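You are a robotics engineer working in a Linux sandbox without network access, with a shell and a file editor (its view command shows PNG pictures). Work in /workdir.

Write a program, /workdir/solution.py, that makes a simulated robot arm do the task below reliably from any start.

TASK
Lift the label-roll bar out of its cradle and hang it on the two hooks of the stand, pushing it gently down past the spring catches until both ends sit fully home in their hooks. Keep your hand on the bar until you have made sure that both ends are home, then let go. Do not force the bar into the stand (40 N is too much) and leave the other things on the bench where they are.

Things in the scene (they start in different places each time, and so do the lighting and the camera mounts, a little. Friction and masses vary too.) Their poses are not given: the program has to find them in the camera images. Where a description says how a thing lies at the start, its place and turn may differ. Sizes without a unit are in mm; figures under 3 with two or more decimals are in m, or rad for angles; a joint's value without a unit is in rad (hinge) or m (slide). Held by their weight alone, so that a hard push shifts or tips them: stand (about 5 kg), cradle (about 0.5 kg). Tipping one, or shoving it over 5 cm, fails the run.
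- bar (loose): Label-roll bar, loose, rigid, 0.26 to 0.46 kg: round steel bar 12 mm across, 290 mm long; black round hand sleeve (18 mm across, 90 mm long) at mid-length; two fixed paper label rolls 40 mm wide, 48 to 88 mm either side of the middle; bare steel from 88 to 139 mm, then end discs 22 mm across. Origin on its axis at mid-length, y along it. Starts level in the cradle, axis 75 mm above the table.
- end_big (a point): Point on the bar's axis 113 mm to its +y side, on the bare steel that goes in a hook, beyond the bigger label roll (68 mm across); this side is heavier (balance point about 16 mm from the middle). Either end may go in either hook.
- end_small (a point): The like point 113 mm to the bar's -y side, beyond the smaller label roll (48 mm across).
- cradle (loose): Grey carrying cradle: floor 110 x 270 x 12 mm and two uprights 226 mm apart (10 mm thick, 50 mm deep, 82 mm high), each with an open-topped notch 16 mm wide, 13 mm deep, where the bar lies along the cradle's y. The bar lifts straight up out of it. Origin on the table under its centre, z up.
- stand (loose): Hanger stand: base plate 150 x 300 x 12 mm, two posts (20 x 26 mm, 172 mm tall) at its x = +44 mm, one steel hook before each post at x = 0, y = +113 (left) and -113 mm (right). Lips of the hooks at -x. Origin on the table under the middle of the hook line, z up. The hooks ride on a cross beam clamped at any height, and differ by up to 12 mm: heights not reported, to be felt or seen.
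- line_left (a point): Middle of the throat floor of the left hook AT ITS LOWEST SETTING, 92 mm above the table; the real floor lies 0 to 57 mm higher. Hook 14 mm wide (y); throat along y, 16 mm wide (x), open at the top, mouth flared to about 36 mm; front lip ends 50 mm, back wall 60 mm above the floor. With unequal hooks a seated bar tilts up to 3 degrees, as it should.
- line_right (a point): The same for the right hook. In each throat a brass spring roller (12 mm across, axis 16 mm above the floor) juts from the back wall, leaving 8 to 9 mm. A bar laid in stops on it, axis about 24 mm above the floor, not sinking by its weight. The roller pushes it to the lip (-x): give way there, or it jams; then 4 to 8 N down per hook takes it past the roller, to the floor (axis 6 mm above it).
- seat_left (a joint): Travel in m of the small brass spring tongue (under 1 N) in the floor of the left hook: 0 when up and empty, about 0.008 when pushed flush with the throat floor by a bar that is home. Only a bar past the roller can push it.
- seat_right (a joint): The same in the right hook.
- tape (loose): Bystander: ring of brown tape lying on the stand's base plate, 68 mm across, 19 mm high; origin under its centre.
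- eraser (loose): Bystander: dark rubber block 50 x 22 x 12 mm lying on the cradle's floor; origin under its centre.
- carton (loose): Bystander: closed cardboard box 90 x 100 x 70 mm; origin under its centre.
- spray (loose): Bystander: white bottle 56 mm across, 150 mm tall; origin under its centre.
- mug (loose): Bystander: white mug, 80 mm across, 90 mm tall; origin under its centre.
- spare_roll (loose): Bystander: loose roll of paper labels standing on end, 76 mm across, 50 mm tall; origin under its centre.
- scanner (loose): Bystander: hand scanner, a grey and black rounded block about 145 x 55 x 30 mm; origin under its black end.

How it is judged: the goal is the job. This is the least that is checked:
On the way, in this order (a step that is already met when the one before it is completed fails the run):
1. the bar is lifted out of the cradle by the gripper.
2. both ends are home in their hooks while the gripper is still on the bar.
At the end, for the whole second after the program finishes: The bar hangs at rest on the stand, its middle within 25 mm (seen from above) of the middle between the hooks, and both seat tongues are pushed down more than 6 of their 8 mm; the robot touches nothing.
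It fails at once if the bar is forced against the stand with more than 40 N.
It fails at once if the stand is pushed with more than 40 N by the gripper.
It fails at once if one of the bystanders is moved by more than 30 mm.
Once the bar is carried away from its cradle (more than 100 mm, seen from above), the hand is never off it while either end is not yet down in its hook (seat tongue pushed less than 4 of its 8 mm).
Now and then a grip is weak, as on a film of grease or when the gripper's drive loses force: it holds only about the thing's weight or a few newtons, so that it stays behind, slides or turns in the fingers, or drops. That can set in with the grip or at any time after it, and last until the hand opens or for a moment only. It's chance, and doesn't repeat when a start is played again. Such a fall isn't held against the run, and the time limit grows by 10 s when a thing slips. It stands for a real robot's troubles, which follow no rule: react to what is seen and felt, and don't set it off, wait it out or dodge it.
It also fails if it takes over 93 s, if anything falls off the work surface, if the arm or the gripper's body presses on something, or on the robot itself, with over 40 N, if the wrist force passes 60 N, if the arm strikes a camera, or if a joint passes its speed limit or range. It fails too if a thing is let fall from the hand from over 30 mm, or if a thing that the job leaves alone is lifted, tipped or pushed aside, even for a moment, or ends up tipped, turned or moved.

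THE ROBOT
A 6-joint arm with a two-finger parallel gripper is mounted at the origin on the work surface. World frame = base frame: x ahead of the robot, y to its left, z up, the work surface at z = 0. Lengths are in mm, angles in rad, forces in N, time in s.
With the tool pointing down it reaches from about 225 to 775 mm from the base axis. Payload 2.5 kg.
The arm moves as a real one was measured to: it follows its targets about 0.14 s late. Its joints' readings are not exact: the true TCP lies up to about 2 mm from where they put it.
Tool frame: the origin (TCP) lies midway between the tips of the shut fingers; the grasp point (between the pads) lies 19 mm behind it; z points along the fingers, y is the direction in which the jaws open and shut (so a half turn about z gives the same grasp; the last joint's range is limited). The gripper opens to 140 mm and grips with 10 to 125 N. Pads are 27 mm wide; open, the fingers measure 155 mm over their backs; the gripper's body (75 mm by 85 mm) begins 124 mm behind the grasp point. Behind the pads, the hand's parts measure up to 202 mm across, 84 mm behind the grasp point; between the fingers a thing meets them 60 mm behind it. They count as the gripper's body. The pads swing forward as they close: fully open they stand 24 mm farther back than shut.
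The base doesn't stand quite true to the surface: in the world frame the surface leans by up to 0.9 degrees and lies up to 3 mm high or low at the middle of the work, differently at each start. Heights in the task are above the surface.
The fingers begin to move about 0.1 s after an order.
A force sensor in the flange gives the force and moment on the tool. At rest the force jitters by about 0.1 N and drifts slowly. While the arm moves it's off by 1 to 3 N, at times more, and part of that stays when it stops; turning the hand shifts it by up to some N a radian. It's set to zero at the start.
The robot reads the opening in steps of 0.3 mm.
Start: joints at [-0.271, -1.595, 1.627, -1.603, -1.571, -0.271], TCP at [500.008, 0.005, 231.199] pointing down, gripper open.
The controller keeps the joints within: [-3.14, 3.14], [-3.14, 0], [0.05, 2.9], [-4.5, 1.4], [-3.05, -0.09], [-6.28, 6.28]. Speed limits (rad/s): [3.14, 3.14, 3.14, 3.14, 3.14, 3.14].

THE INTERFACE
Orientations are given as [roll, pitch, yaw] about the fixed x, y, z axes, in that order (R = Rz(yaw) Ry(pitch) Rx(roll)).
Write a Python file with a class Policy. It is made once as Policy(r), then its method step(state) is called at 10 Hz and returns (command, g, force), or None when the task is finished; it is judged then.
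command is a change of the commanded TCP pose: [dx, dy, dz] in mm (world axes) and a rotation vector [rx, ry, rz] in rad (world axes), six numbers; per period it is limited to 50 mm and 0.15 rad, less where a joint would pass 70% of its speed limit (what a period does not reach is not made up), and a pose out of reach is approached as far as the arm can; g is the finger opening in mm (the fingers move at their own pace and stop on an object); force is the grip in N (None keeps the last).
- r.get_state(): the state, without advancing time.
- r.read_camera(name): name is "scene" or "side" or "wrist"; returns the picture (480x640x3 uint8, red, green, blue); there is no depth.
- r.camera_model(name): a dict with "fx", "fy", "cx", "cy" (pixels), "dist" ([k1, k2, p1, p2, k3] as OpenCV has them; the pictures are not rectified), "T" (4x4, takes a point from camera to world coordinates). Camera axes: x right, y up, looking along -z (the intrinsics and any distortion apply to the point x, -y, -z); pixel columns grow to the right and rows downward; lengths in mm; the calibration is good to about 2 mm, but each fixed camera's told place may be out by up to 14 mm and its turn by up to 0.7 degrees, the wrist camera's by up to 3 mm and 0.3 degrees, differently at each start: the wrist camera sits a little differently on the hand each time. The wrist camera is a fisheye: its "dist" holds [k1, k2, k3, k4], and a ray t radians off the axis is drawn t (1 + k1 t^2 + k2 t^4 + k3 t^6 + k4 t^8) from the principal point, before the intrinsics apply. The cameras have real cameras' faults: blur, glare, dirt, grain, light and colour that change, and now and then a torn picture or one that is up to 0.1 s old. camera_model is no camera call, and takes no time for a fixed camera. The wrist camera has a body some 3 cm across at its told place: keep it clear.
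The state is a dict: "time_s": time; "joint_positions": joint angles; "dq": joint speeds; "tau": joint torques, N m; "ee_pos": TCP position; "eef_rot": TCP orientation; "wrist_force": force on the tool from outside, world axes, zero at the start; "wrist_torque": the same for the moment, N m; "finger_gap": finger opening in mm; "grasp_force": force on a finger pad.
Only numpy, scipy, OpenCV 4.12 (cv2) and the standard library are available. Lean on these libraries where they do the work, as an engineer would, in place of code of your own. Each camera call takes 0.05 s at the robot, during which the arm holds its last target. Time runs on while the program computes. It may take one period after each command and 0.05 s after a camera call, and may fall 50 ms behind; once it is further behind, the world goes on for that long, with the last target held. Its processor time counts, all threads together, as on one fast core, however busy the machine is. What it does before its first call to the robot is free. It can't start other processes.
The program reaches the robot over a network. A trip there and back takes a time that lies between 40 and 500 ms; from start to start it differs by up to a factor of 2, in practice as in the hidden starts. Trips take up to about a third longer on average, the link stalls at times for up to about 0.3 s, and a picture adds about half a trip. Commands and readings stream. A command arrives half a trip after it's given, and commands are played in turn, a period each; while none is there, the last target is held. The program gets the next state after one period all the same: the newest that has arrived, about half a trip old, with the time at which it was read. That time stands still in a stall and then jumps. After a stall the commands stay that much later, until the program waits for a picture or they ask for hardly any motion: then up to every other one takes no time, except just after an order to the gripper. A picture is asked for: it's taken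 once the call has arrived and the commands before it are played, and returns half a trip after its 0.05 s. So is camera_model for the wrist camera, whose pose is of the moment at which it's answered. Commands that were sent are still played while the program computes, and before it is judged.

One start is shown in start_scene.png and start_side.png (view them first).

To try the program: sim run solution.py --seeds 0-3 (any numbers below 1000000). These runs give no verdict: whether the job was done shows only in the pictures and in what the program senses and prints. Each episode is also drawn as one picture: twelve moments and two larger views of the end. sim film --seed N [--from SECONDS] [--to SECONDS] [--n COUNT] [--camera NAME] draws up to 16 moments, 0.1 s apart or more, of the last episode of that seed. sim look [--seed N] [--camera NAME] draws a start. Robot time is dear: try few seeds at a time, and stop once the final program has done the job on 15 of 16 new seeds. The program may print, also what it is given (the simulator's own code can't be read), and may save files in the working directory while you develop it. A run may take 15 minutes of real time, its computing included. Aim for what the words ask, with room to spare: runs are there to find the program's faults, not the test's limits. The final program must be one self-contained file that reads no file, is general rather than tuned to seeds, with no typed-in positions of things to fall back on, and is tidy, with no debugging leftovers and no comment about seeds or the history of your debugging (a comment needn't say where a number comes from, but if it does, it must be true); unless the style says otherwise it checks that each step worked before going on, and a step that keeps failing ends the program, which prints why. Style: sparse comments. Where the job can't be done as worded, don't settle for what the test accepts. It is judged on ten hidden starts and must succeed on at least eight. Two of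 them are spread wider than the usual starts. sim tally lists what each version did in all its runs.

View /workdir/start_scene.png

View /workdir/start_side.png

```bash
cd /workdir; ls -la; sim --help; sim run --help; sim look --help; sim film --help; nproc; python3 -V
```

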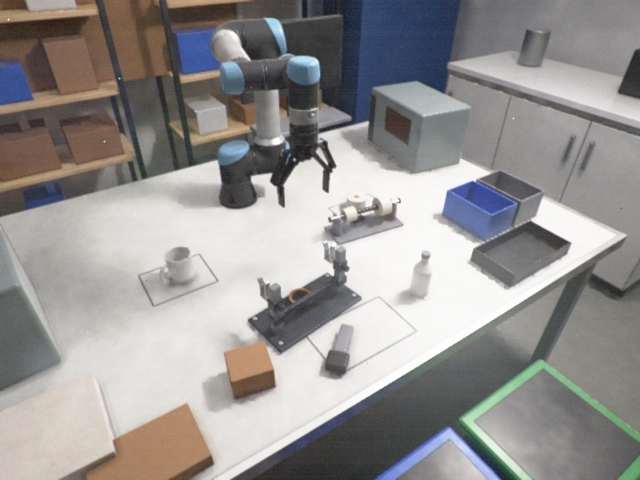

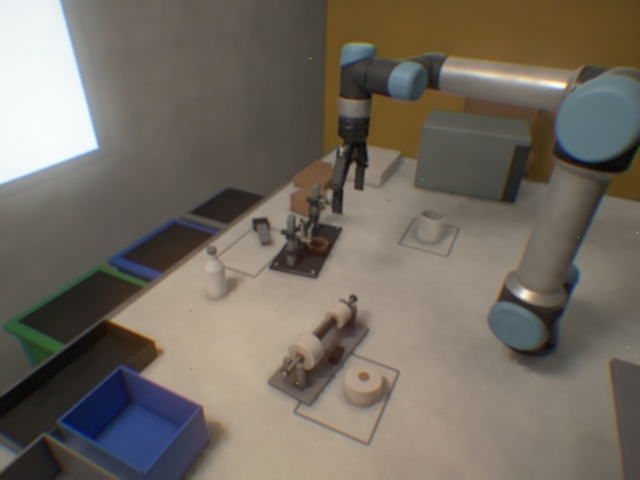

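```text
total 732
drwxr-xr-x  3 agent agent   4096 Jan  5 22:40 .
drwxr-xr-x 23 root  root    4096 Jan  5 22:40 ..
drwxr-xr-x  2 agent agent   4096 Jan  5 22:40 pics
-rw-r--r--  1 agent agent 407093 Jan  1  1970 start_scene.png
-rw-r--r--  1 agent agent 326511 Jan  1  1970 start_side.png
usage: sim [-h] {run,look,film,tally} ...

positional arguments:
  {run,look,film,tally}

options:
  -h, --help            show this help message and exit
usage: sim run [-h] [--seeds SEEDS] [--film] program

positional arguments:
  program

options:
  -h, --help     show this help message and exit
  --seeds SEEDS
  --film
usage: sim look [-h] [--seed SEED] [--camera CAMERA]

options:
  -h, --help       show this help message and exit
  --seed SEED
  --camera CAMERA
usage: sim film [-h] [--seed SEED] [--from START] [--to STOP] [--n N]
                [--camera CAMERA]

options:
  -h, --help       show this help message and exit
  --seed SEED
  --from START
  --to STOP
  --n N
  --camera CAMERA
4
Python 3.13.15
```

```bash
cd /workdir; for s in 0 1 2 3 4 5; do sim look --seed $s; done; sim look --seed 0 --camera wrist; ls pics; python3 -c "import cv2,scipy,numpy;print(cv2.__version__,scipy.__version__,numpy.__version__)"; python3 -c "import matplotlib"
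```

```text
picture: /workdir/pics/look_1.png
picture: /workdir/pics/look_2.png
picture: /workdir/pics/look_3.png
picture: /workdir/pics/look_4.png
picture: /workdir/pics/look_5.png
picture: /workdir/pics/look_6.png
picture: /workdir/pics/look_7.png
look_1.png
look_2.png
look_3.png
look_4.png
look_5.png
look_6.png
look_7.png
4.12.0 1.16.1 2.3.5
Traceback (most recent call last):
  File "<string>", line 1, in <module>
    import matplotlib
ModuleNotFoundError: No module named 'matplotlib'
```

```bash
cd /workdir; python3 -c "
import cv2,numpy as np
im=[cv2.imread(f'pics/look_{i}.png') for i in range(1,7)]
print([i.shape for i in im])
cv2.imwrite('m.png',np.vstack([np.hstack(im[:3]),np.hstack(im[3:])]))"
```

View /workdir/m.png

View /workdir/pics/look_7.png

```text
[(480, 640, 3), (480, 640, 3), (480, 640, 3), (480, 640, 3), (480, 640, 3), (480, 640, 3)]
```

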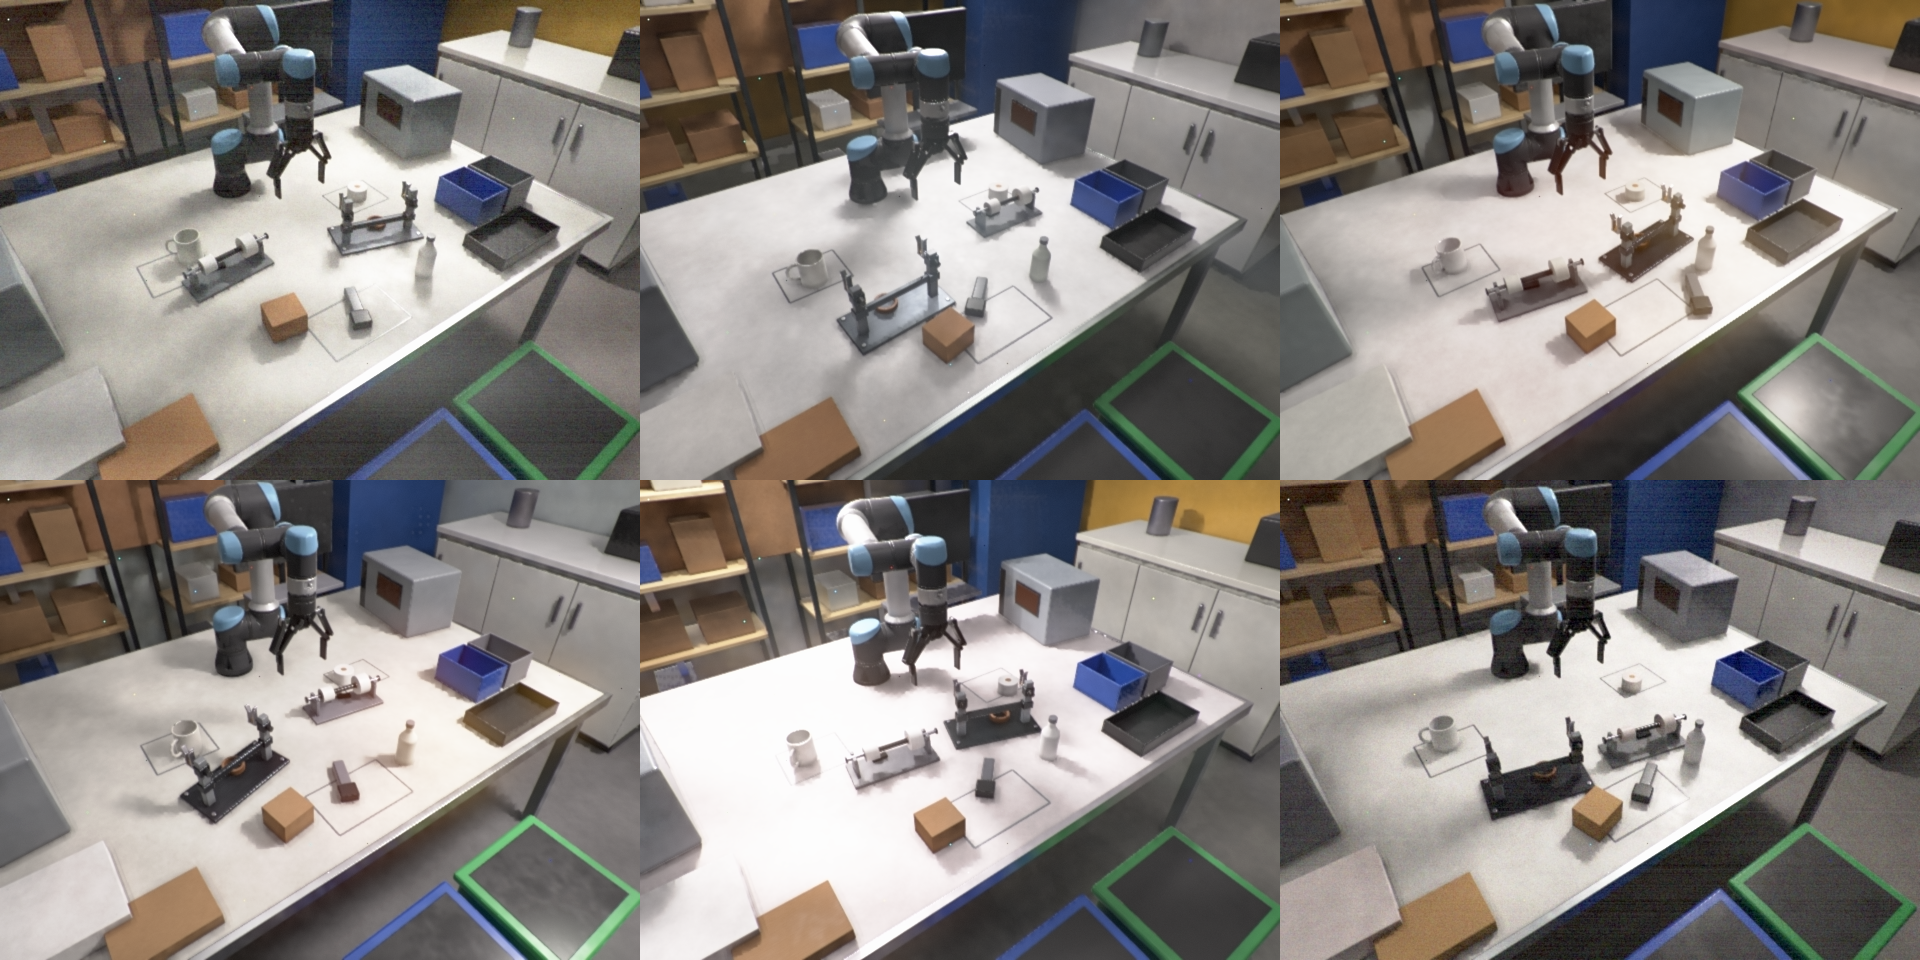

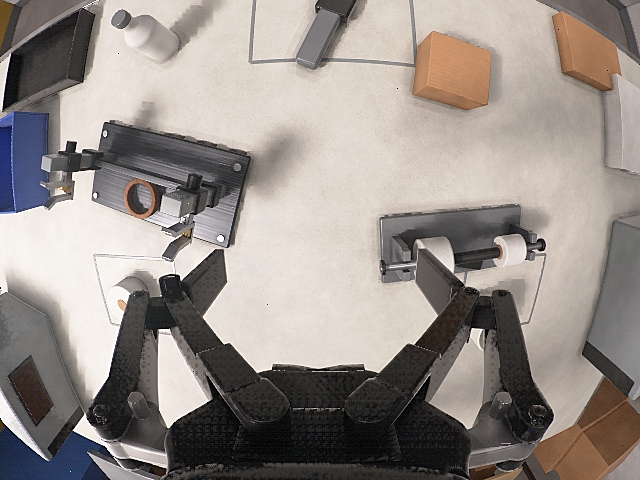

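```bash
cd /workdir; mkdir -p data; cat > p0.py <<'E'
import numpy as np,time
np.set_printoptions(precision=4,suppress=True)
class Policy:
    def __init__(s,r):
        s.r=r;s.n=0
        print(r.get_state())
        for c in ('scene','side','wrist'): print(c,r.camera_model(c), r.get_state()['time_s'])
    def step(s,st):
        s.n+=1
        print(st['time_s'],st['finger_gap'],st['ee_pos'],st['wrist_force'])
        if s.n==3:
            s.r.read_camera('wrist');print('cam',s.r.get_state()['time_s'])
            s.r.camera_model('wrist');print('mod',s.r.get_state()['time_s'])
        if s.n>25: return None
        return [0,0,10 if 5<s.n<10 else 0,0,0,0],140 if s.n<5 else 0,40
E
sim run p0.py --seeds 0; for s in 1 2 3 4 5 6; do sim look --seed $s --camera wrist; done;python3 -c "
import cv2,numpy as np
im=[cv2.imread(f'pics/look_{i}.png') for i in range(8,14)]
cv2.imwrite('m.png',np.vstack([np.hstack(im[:3]),np.hstack(im[3:])]))"
```

View /workdir/m.png

```text
seed 0: ran (4.71 s)
  peaks (forces smoothed over 0.04 s; joint_speed as a share of its limit): {'wrist_N': 1.17, 'joint_speed': 0.08}
  printed:
    {'time_s': 0.0, 'joint_positions': array([-0.2713, -1.5945,  1.6272, -1.6035, -1.5708, -0.2713]), 'dq': array([ 0.0008, -0.0006, -0.0024, -0.0002, -0.0019,  0.0001]), 'tau': array([ -0.1894, -22.2594, -23.7133,  -2.6892,  -0.0337,   0.0156]), 'ee_pos': array([500.0085,   0.0066, 231.1989]), 'eef_rot': array([ 3.1416, -0.    ,  0.    ]), 'wrist_force': array([0., 0., 0.]), 'wrist_torque': array([-0.0001, -0.0012,  0.0007]), 'grasp_force': 0.0, 'finger_gap': 139.956}
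    scene {'fx': 434.11, 'fy': 433.57, 'cx': 315.58, 'cy': 241.48, 'dist': array([-0.0552,  0.0623, -0.0002,  0.0015, -0.0211]), 'T': array([[   0.5758,   -0.5133,    0.6363, 1392.5152],
           [   0.8175,    0.3504,   -0.4571, -584.7309],
           [   0.0117,    0.7834,    0.6214,  931.2975],
           [   0.    ,    0.    ,    0.    ,    1.    ]])} 0.0
    side {'fx': 432.33, 'fy': 431.8, 'cx': 318.2, 'cy': 241.64, 'dist': array([-0.0535,  0.0622,  0.    ,  0.0009, -0.0204]), 'T': array([[ -0.9101,   0.234 ,  -0.342 , 153.57  ],
           [ -0.414 ,  -0.4797,   0.7736, 949.5454],
           [  0.017 ,   0.8456,   0.5335, 751.5145],
           [  0.    ,   0.    ,   0.    ,   1.    ]])} 0.0
    wrist {'fx': 299.452, 'fy': 299.64000000000004, 'cx': 323.8, 'cy': 224.608, 'dist': array([-0.0207, -0.0039,  0.0027, -0.0013]), 'T': array([[ -0.0006,   0.9743,   0.2253, 574.9576],
           [ -1.    ,  -0.0007,   0.0003,  -3.0401],
           [  0.0005,  -0.2253,   0.9743, 454.9291],
           [  0.    ,   0.    ,   0.    ,   1.    ]])} 0.1083
    0.1083 139.956 [500.0085   0.0066 231.1989] [-0.0669  0.1386  0.0324]
    0.2 139.956 [500.0085   0.0066 231.1989] [-0.222  -0.0606 -0.2294]
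    0.2667 139.956 [500.0085   0.0066 231.1989] [-0.0148 -0.1252 -0.0259]
    cam 0.6417
    mod 0.8583
    0.9417 139.956 [500.0085   0.0066 231.1989] [-0.0896 -0.291   0.0887]
    1.0833 139.956 [500.0085   0.0006 231.1989] [ 0.0311 -0.0837 -0.0473]
    1.1833 139.956 [500.0085   0.0066 231.1989] [ 0.1058 -0.1427 -0.058 ]
    1.2583 139.956 [500.0085   0.0066 231.1989] [0.0906 0.0056 0.0356]
    1.375 137.66699999999997 [500.0166   0.0043 231.206 ] [ 0.2668 -0.072  -0.2384]
    1.45 119.682 [499.863    0.047  232.0553] [ 0.0731 -0.2837 -1.44  ]
    1.5583 92.541 [499.9365   0.0206 239.1827] [-0.6609  0.342  -0.8963]
    1.65 69.651 [500.0425  -0.0029 247.6804] [ 0.3865  0.77   -0.223 ]
    1.775 38.586 [500.0912  -0.0164 259.9868] [-0.2536  0.8402 -0.6791]
    1.8917 9.483 [500.2288  -0.0547 268.7155] [0.4353 0.3104 0.4255]
    1.95 0.32699999999999996 [500.1567  -0.0347 270.1722] [ 0.5012  0.3404 -0.2108]
    2.075 0.0 [500.0398  -0.0081 271.0345] [ 0.1174  0.3012 -0.7305]
    2.1667 0.0 [500.0308  -0.0056 271.1603] [-0.1585  0.3744 -0.8023]
    2.2833 0.0 [500.0093   0.0063 271.1908] [-0.1682  0.2251 -0.7492]
    2.35 0.0 [500.01     0.0062 271.1944] [-0.0588  0.272  -0.5281]
    2.4583 0.0 [500.0096   0.0063 271.1991] [ 0.1518  0.4012 -0.78  ]
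    2.5667 0.0 [500.0096   0.0063 271.1991] [-0.0328  0.2728 -0.7301]
    2.675 0.0 [500.0096   0.0063 271.1991] [-0.0612  0.4474 -0.8519]
    2.75 0.0 [500.0096   0.0063 271.1991] [-0.29    0.41   -0.7381]
    2.8833 0.0 [500.0096   0.0063 271.1991] [-0.0947  0.3429 -0.8013]
    2.95 0.0 [500.0096   0.0003 271.1991] [-0.1088  0.4169 -0.8664]
    3.05 0.0 [500.0096   0.0063 271.1991] [ 0.0192  0.3363 -0.8284]
    3.175 0.0 [500.006    0.0073 271.1932] [-0.1026  0.3736 -0.8841]
seed 0 drawn, picture: /workdir/pics/film_1_0.png
1 run
picture: /workdir/pics/look_8.png
picture: /workdir/pics/look_9.png
picture: /workdir/pics/look_10.png
picture: /workdir/pics/look_11.png
picture: /workdir/pics/look_12.png
picture: /workdir/pics/look_13.png
```

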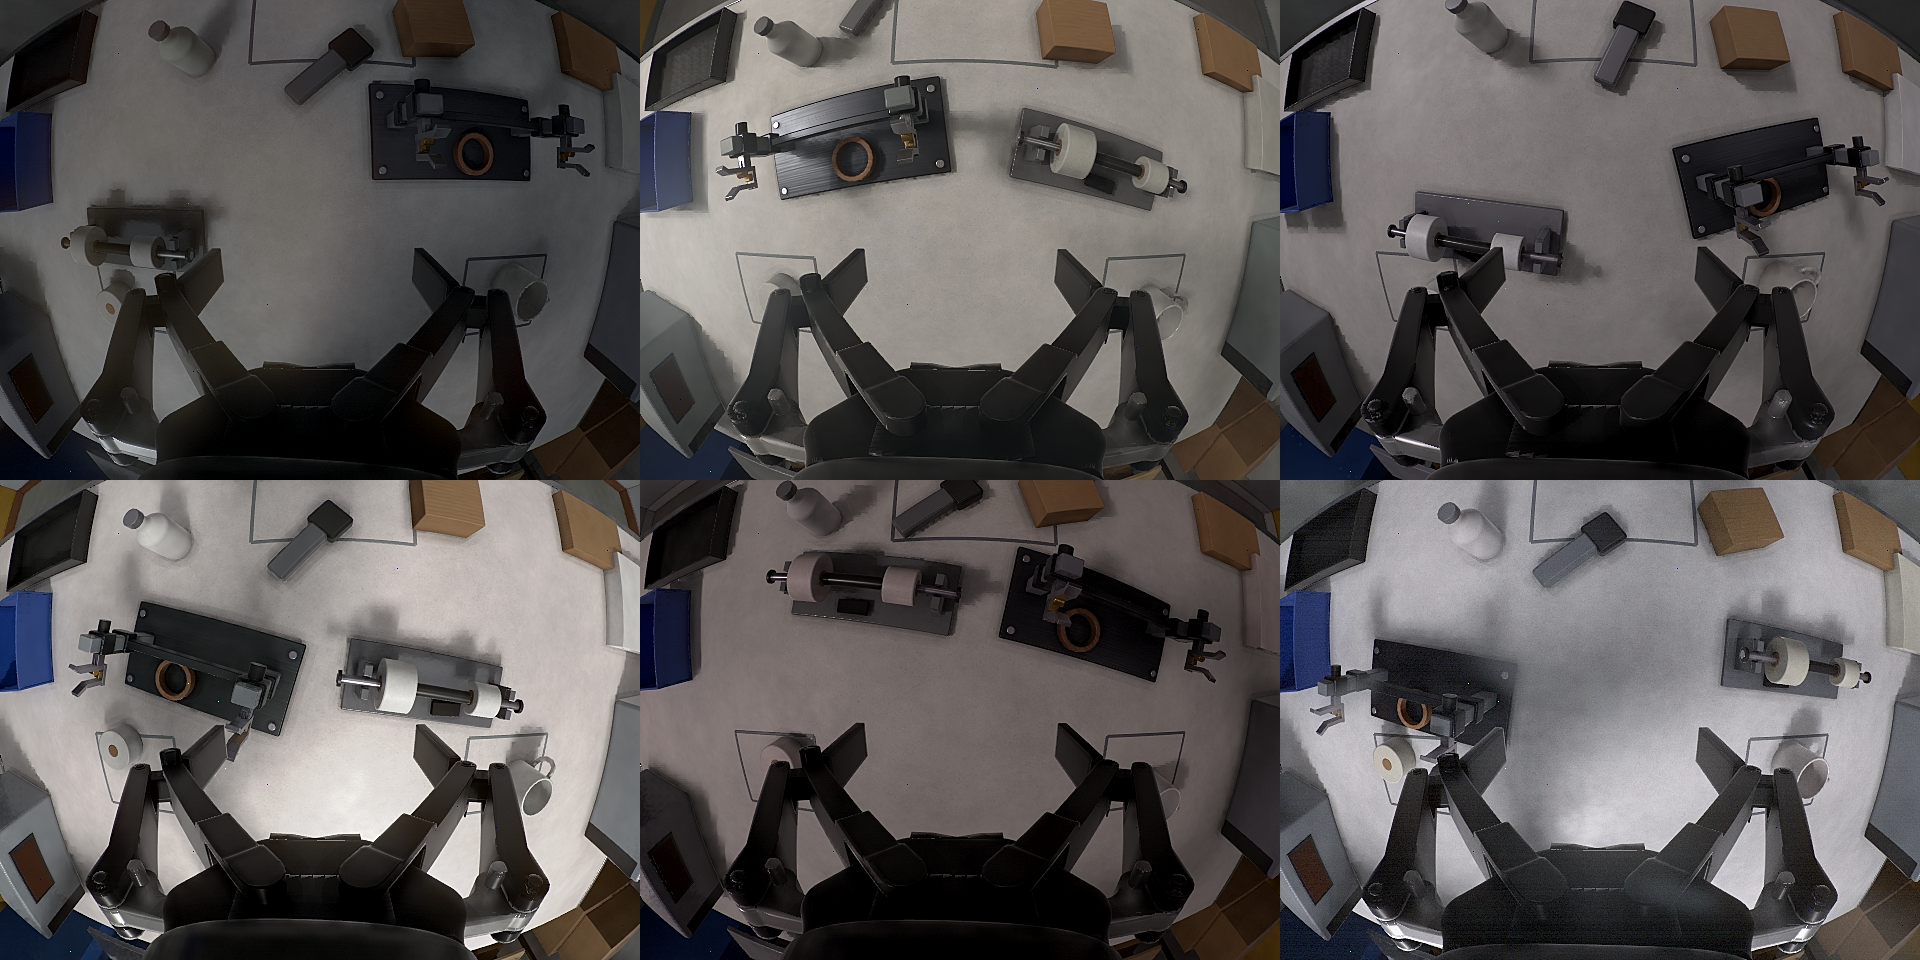

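```bash
cd /workdir; cat > vis.py <<'E'
import cv2
import numpy as np
from scipy.ndimage import map_coordinates
from scipy.optimize import least_squares
from scipy.spatial.transform import Rotation as Rot
cv2.setNumThreads(1)
class View:
    def __init__(self, rgb, model):
        self.rgb=rgb
        self.K = np.array([[model["fx"], 0, model["cx"]], [0, model["fy"], model["cy"]], [0, 0, 1.0]])
        self.dist = np.array(model["dist"], float)
        T = np.array(model["T"])
        self.R, self.eye = T[:3, :3] * [1, -1, -1], T[:3, 3]
        grey = cv2.GaussianBlur(rgb.astype(np.float32).mean(2), (0, 0), 0.8)
        self.grey = np.log(grey / np.percentile(grey[:260], 70) + 0.08)
    def project(self, pts):
        c = (np.asarray(pts,float) - self.eye) @ self.R
        r = np.hypot(c[..., 0], c[..., 1]) + 1e-9
        t = np.arctan2(r, c[..., 2])
        s = t * np.polyval([*self.dist[::-1], 1], t * t) / r
        return c[..., :2] * s[..., None] * self.K.diagonal()[:2] + self.K[:2, 2]
    def ortho(self, xs, ys, z, img=None):
        X, Y = np.meshgrid(xs, ys, indexing="ij")
        uv = self.project(np.dstack([X, Y, np.full(X.shape, z)])).astype(np.float32)
        return cv2.remap(self.grey if img is None else img, uv, None, cv2.INTER_LINEAR, borderMode=cv2.BORDER_REPLICATE)
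def find_plate(view, w, l, step=4.):
    xs, ys = np.arange(100, 950, step), np.arange(-650, 650, step)
    g = cv2.GaussianBlur(view.ortho(xs, ys, 12), (0, 0), 1.0)
    gx, gy = np.gradient(g)
    m = np.hypot(gx, gy) + 0.04
    gx, gy = gx / m, gy / m
    X, Y = np.meshgrid(xs, ys, indexing="ij")
    ok = (np.hypot(X, Y) > 280) & (np.hypot(X, Y) < 780)
    best = (-9,)
    for yaw in np.radians(np.arange(-90, 90, 3)):
        ex, ey = np.array([np.cos(yaw), np.sin(yaw)]), np.array([-np.sin(yaw), np.cos(yaw)])
        sides = []
        for n, t, half, length in ((ex, ey, w / 2, l), (ey, ex, l / 2, w)):
            e = (gx * n[0] + gy * n[1]).astype(np.float32)
            e = e * e * e
            h = int(length / step / 2) + 1
            k = np.zeros((2 * h + 1, 2 * h + 1), np.float32)
            ij = np.rint(h + np.outer(np.linspace(-.5, .5, 100) * length / step, t)).astype(int)
            k[ij[:, 0], ij[:, 1]] = 1
            line = cv2.filter2D(e, -1, k / k.sum())
            for s in (1, -1):
                d = -s * n * half / step
                sides.append(s * cv2.warpAffine(line, np.array([[1, 0, d[1]], [0, 1, d[0]]]), line.shape[::-1]))
        sc = (np.mean(sides, 0) + np.min(sides, 0)) / 2 * ok
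        i = np.unravel_index(sc.argmax(), sc.shape)
        if sc[i] > best[0]: best = (float(sc[i]), X[i], Y[i], yaw)
    return best
E
cat vis.py > p1.py; cat >> p1.py <<'E'
import pickle,os
def down(yaw): return Rot.from_euler('xyz',[np.pi,0,yaw])
class Policy:
    def __init__(s,r):
        s.r=r;s.st=r.get_state();s.p=np.array(s.st['ee_pos']);s.yaw=0;s.g=140;s.gen=s.main();s.d=[]
    def step(s,st):
        s.st=st;return next(s.gen,None)
    def move(s,p,yaw):
        p=np.array(p,float);n=int(max(np.linalg.norm(p-s.p)/22,abs(yaw-s.yaw)/0.085,4))+1
        u=(1-np.cos(np.linspace(0,np.pi,n+1)))/2
        for d in np.diff(u): yield [*((p-s.p)*d),0,0,(yaw-s.yaw)*d],s.g,40
        s.p=p;s.yaw=yaw
        for i in range(4): yield [0]*6,s.g,40
    def look(s):
        im=s.r.read_camera('wrist');m=s.r.camera_model('wrist');st=s.r.get_state()
        s.d.append((im,m,st));return View(im,m)
    def main(s):
        s.look()
        yield from s.move([420,0,370],0)
        v=s.look()
        a=find_plate(v,150,300);b=find_plate(v,110,270);print(a,b)
        for o,z,sg in ((a,260,(1,0,-1)),(b,170,(-1,1))):
            c=np.array([o[1],o[2],z]);ey=np.array([-np.sin(o[3]),np.cos(o[3]),0])
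            yield from s.move([c[0],c[1],280],s.yaw)
            for k in sg:
                yaw=o[3]+k*np.pi/2
                yield from s.move(c-(100 if k else 70)*np.array([np.cos(yaw),np.sin(yaw),0])+[0,0,40*(o is b)],yaw)
                s.look()
        pickle.dump(s.d,open('data/a_%d_%d.pkl'%(a[1],a[2]),'wb'))
E
sim run p1.py --seeds 0-3; ls data
```

```text
seed 0: ran (21.94 s, 1.02 s of it while the program computed)
  peaks (forces smoothed over 0.04 s; joint_speed as a share of its limit): {'wrist_N': 1.64, 'joint_speed': 0.46}
  printed:
    (0.3287149667739868, np.float64(548.0), np.float64(274.0), np.float64(-0.3141592653589793)) (0.162990003824234, np.float64(568.0), np.float64(250.0), np.float64(-0.3141592653589793))
seed 1: ran (22.97 s, 0.97 s of it while the program computed)
  peaks (forces smoothed over 0.04 s; joint_speed as a share of its limit): {'wrist_N': 1.53, 'joint_speed': 0.47}
  printed:
    (0.5151731967926025, np.float64(620.0), np.float64(-218.0), np.float64(0.05235987755982989)) (0.35602420568466187, np.float64(452.0), np.float64(326.0), np.float64(0.0))
seed 2: ran (22.94 s, 0.98 s of it while the program computed)
  peaks (forces smoothed over 0.04 s; joint_speed as a share of its limit): {'wrist_N': 1.56, 'joint_speed': 0.47}
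  printed:
    (0.18614928424358368, np.float64(608.0), np.float64(174.0), np.float64(0.10471975511965978)) (0.20053640007972717, np.float64(592.0), np.float64(-2.0), np.float64(0.0))
seed 3: ran (22.81 s, 0.97 s of it while the program computed)
  peaks (forces smoothed over 0.04 s; joint_speed as a share of its limit): {'wrist_N': 1.53, 'joint_speed': 0.46}
  printed:
    (0.5431881546974182, np.float64(556.0), np.float64(-266.0), np.float64(0.2617993877991494)) (0.2192065417766571, np.float64(564.0), np.float64(-374.0), np.float64(0.3141592653589793))
seed 0 drawn, picture: /workdir/pics/film_5_0.png
seed 1 drawn, picture: /workdir/pics/film_5_1.png
seed 2 drawn, picture: /workdir/pics/film_5_2.png
seed 3 drawn, picture: /workdir/pics/film_5_3.png
4 run
a_548_274.pkl
a_556_-266.pkl
a_608_174.pkl
a_620_-218.pkl
```

```bash
cd /workdir; cat > t.py <<'E'
from vis import *
import pickle,glob
np.set_printoptions(precision=3,suppress=True)
rows=[]
for f in sorted(glob.glob('data/a_*')):
    d=pickle.load(open(f,'rb'));print(f)
    for im,m,st in d:
        R=Rot.from_euler('xyz',st['eef_rot']).as_matrix()
        print(R.T@(m['T'][:3,3]-st['ee_pos']),Rot.from_matrix(R.T@m['T'][:3,:3]).as_euler('xyz',degrees=True),st['wrist_force'],st['wrist_torque'])
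    print({k:m[k] for k in m if k!='T'})
    rows.append(np.hstack([d[i][0] for i in (1,2,3)]))
cv2.imwrite('m.png',np.vstack(rows)[...,::-1])
E
python3 t.py
```

View /workdir/m.png

```text
data/a_548_274.pkl
[  74.95     3.048 -223.73 ] [166.977   0.026  90.036] [-0.051  0.022 -0.066] [-0.007  0.01   0.008]
[  74.952    3.043 -223.725] [166.976   0.026  90.036] [ 0.153  0.2   -0.813] [ 0.03  -0.009 -0.004]
[  74.948    3.047 -223.732] [166.977   0.026  90.037] [-10.81   -4.591  -0.08 ] [-0.159  0.378  0.082]
[  74.949    3.045 -223.73 ] [166.976   0.026  90.036] [ 2.79  -1.459  0.433] [-0.051 -0.089 -0.024]
[  74.952    3.041 -223.731] [166.977   0.026  90.037] [  6.8   -14.835  -0.27 ] [-0.491 -0.247 -0.086]
[  74.949    3.045 -223.729] [166.976   0.026  90.037] [  6.717 -15.043  -0.087] [-0.519 -0.228 -0.083]
[  74.952    3.044 -223.731] [166.977   0.026  90.036] [-10.741  -4.651   0.196] [-0.153  0.37   0.088]
{'fx': 299.452, 'fy': 299.64000000000004, 'cx': 323.8, 'cy': 224.608, 'dist': array([-0.021, -0.004,  0.003, -0.001])}
data/a_556_-266.pkl
[  74.949    3.048 -223.731] [166.977   0.026  90.036] [-0.033 -0.016  0.119] [-0.004  0.005 -0.014]
[  74.952    3.044 -223.725] [166.976   0.026  90.036] [-0.213 -0.387 -0.669] [ 0.003 -0.011  0.001]
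[  74.946    3.044 -223.731] [166.977   0.026  90.037] [-3.04  -0.425 -0.133] [-0.007  0.042  0.028]
[  74.949    3.049 -223.731] [166.977   0.026  90.036] [-0.347  0.116 -0.451] [-0.007  0.014  0.007]
[  74.947    3.045 -223.73 ] [166.976   0.026  90.036] [ 0.341 -2.829 -0.629] [-0.041 -0.008 -0.022]
[  74.951    3.044 -223.729] [166.977   0.026  90.036] [ 0.429 -2.625 -0.127] [-0.03  -0.005  0.008]
[  74.95     3.048 -223.727] [166.977   0.026  90.036] [-3.041 -0.676 -0.282] [-0.027  0.038  0.028]
{'fx': 299.452, 'fy': 299.64000000000004, 'cx': 323.8, 'cy': 224.608, 'dist': array([-0.021, -0.004,  0.003, -0.001])}
data/a_608_174.pkl
[  74.949    3.047 -223.732] [166.977   0.026  90.036] [-0.065 -0.019 -0.028] [ 0.003 -0.009  0.002]
[  74.951    3.049 -223.727] [166.976   0.026  90.037] [ 0.015 -0.122 -0.432] [ 0.016  0.003 -0.011]
[  74.948    3.045 -223.732] [166.976   0.026  90.036] [-1.467  3.782  0.153] [-0.024 -0.012  0.056]
[  74.949    3.045 -223.732] [166.977   0.026  90.036] [ 0.21  -0.088 -0.375] [-0.009  0.013  0.018]
[  74.95     3.046 -223.733] [166.977   0.026  90.036] [-3.292 -1.747  0.05 ] [ 0.014 -0.014  0.022]
[  74.946    3.043 -223.732] [166.977   0.026  90.036] [-3.122 -1.373 -0.169] [ 0.012 -0.03   0.022]
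[  74.945    3.045 -223.726] [166.977   0.025  90.037] [-0.811  3.946 -0.137] [-0.029 -0.007  0.071]
{'fx': 299.452, 'fy': 299.64000000000004, 'cx': 323.8, 'cy': 224.608, 'dist': array([-0.021, -0.004,  0.003, -0.001])}
data/a_620_-218.pkl
[  74.95     3.047 -223.731] [166.977   0.026  90.036] [ 0.025  0.162 -0.069] [ 0.004 -0.003 -0.001]
[  74.952    3.043 -223.732] [166.977   0.026  90.036] [ 0.377  0.179 -0.198] [-0.004 -0.002  0.012]
[  74.946    3.045 -223.73 ] [166.977   0.026  90.036] [ 1.171 10.207 -0.066] [ 0.06  -0.004  0.023]
[  74.948    3.047 -223.726] [166.976   0.026  90.036] [ 0.223  0.066 -0.012] [ 0.003 -0.012  0.008]
[  74.949    3.044 -223.727] [166.977   0.027  90.036] [-9.537  1.532  0.508] [-0.013  0.046 -0.157]
[  74.951    3.043 -223.732] [166.976   0.026  90.037] [-9.718  1.146  0.41 ] [-0.008  0.058 -0.166]
[  74.948    3.048 -223.731] [166.977   0.026  90.036] [ 1.535  9.654 -0.225] [ 0.049 -0.015  0.032]
{'fx': 299.452, 'fy': 299.64000000000004, 'cx': 323.8, 'cy': 224.608, 'dist': array([-0.021, -0.004,  0.003, -0.001])}
```

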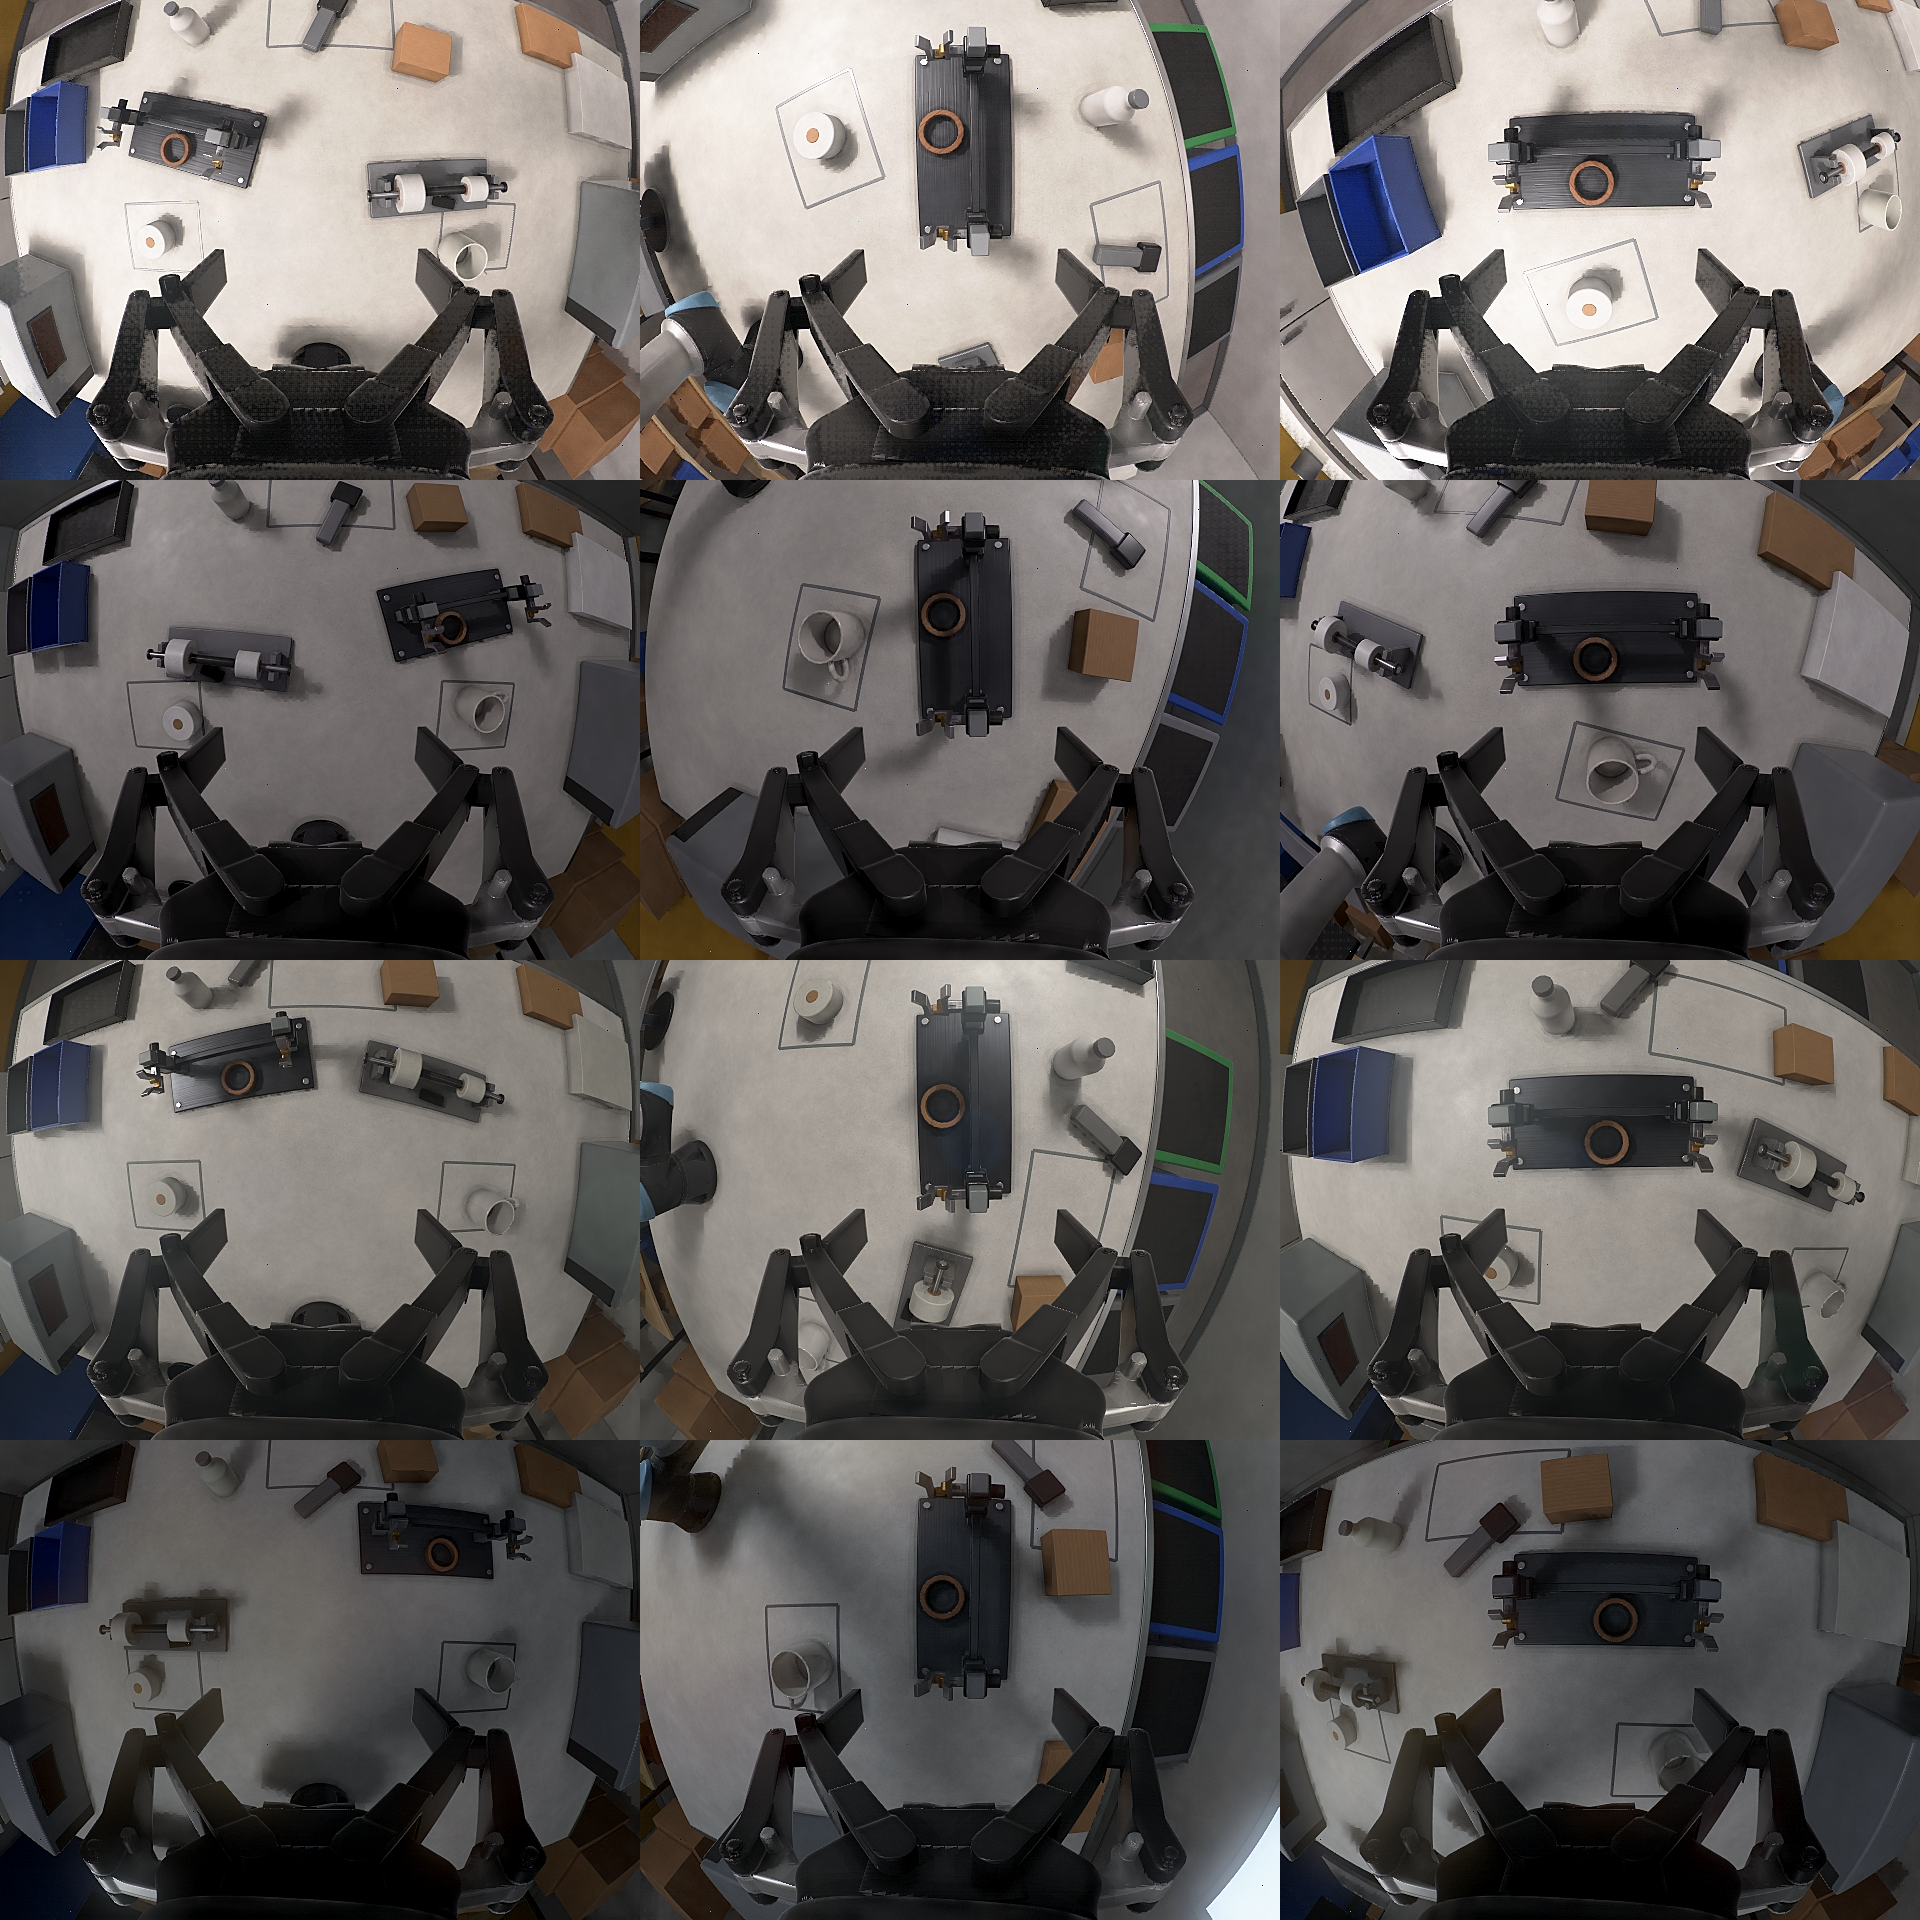

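```bash
cd /workdir; cat > t.py <<'E'
from vis import *
import pickle,glob
rows=[]
for f in ['data/a_608_174.pkl','data/a_556_-266.pkl']:
    d=pickle.load(open(f,'rb'))
    r=[d[2][0][15:265,255:385],d[4][0][15:265,255:385],np.rot90(d[3][0][100:230,200:450],-1)]
    a=np.hstack(r)/255.
    rows.append(cv2.resize((a**.6*255).astype(np.uint8),None,fx=4,fy=4,interpolation=cv2.INTER_CUBIC))
cv2.imwrite('m.png',np.vstack(rows)[...,::-1])
d=pickle.load(open('data/a_620_-218.pkl','rb'))
cv2.imwrite('m2.png',((np.hstack([d[5][0],d[6][0]])/255.)**.6*255)[...,::-1])
E
python3 t.py
```

View /workdir/m.png

View /workdir/m2.png

```text
[ WARN:0@0.509] global loadsave.cpp:1063 imwrite_ Unsupported depth image for selected encoder is fallbacked to CV_8U.
```

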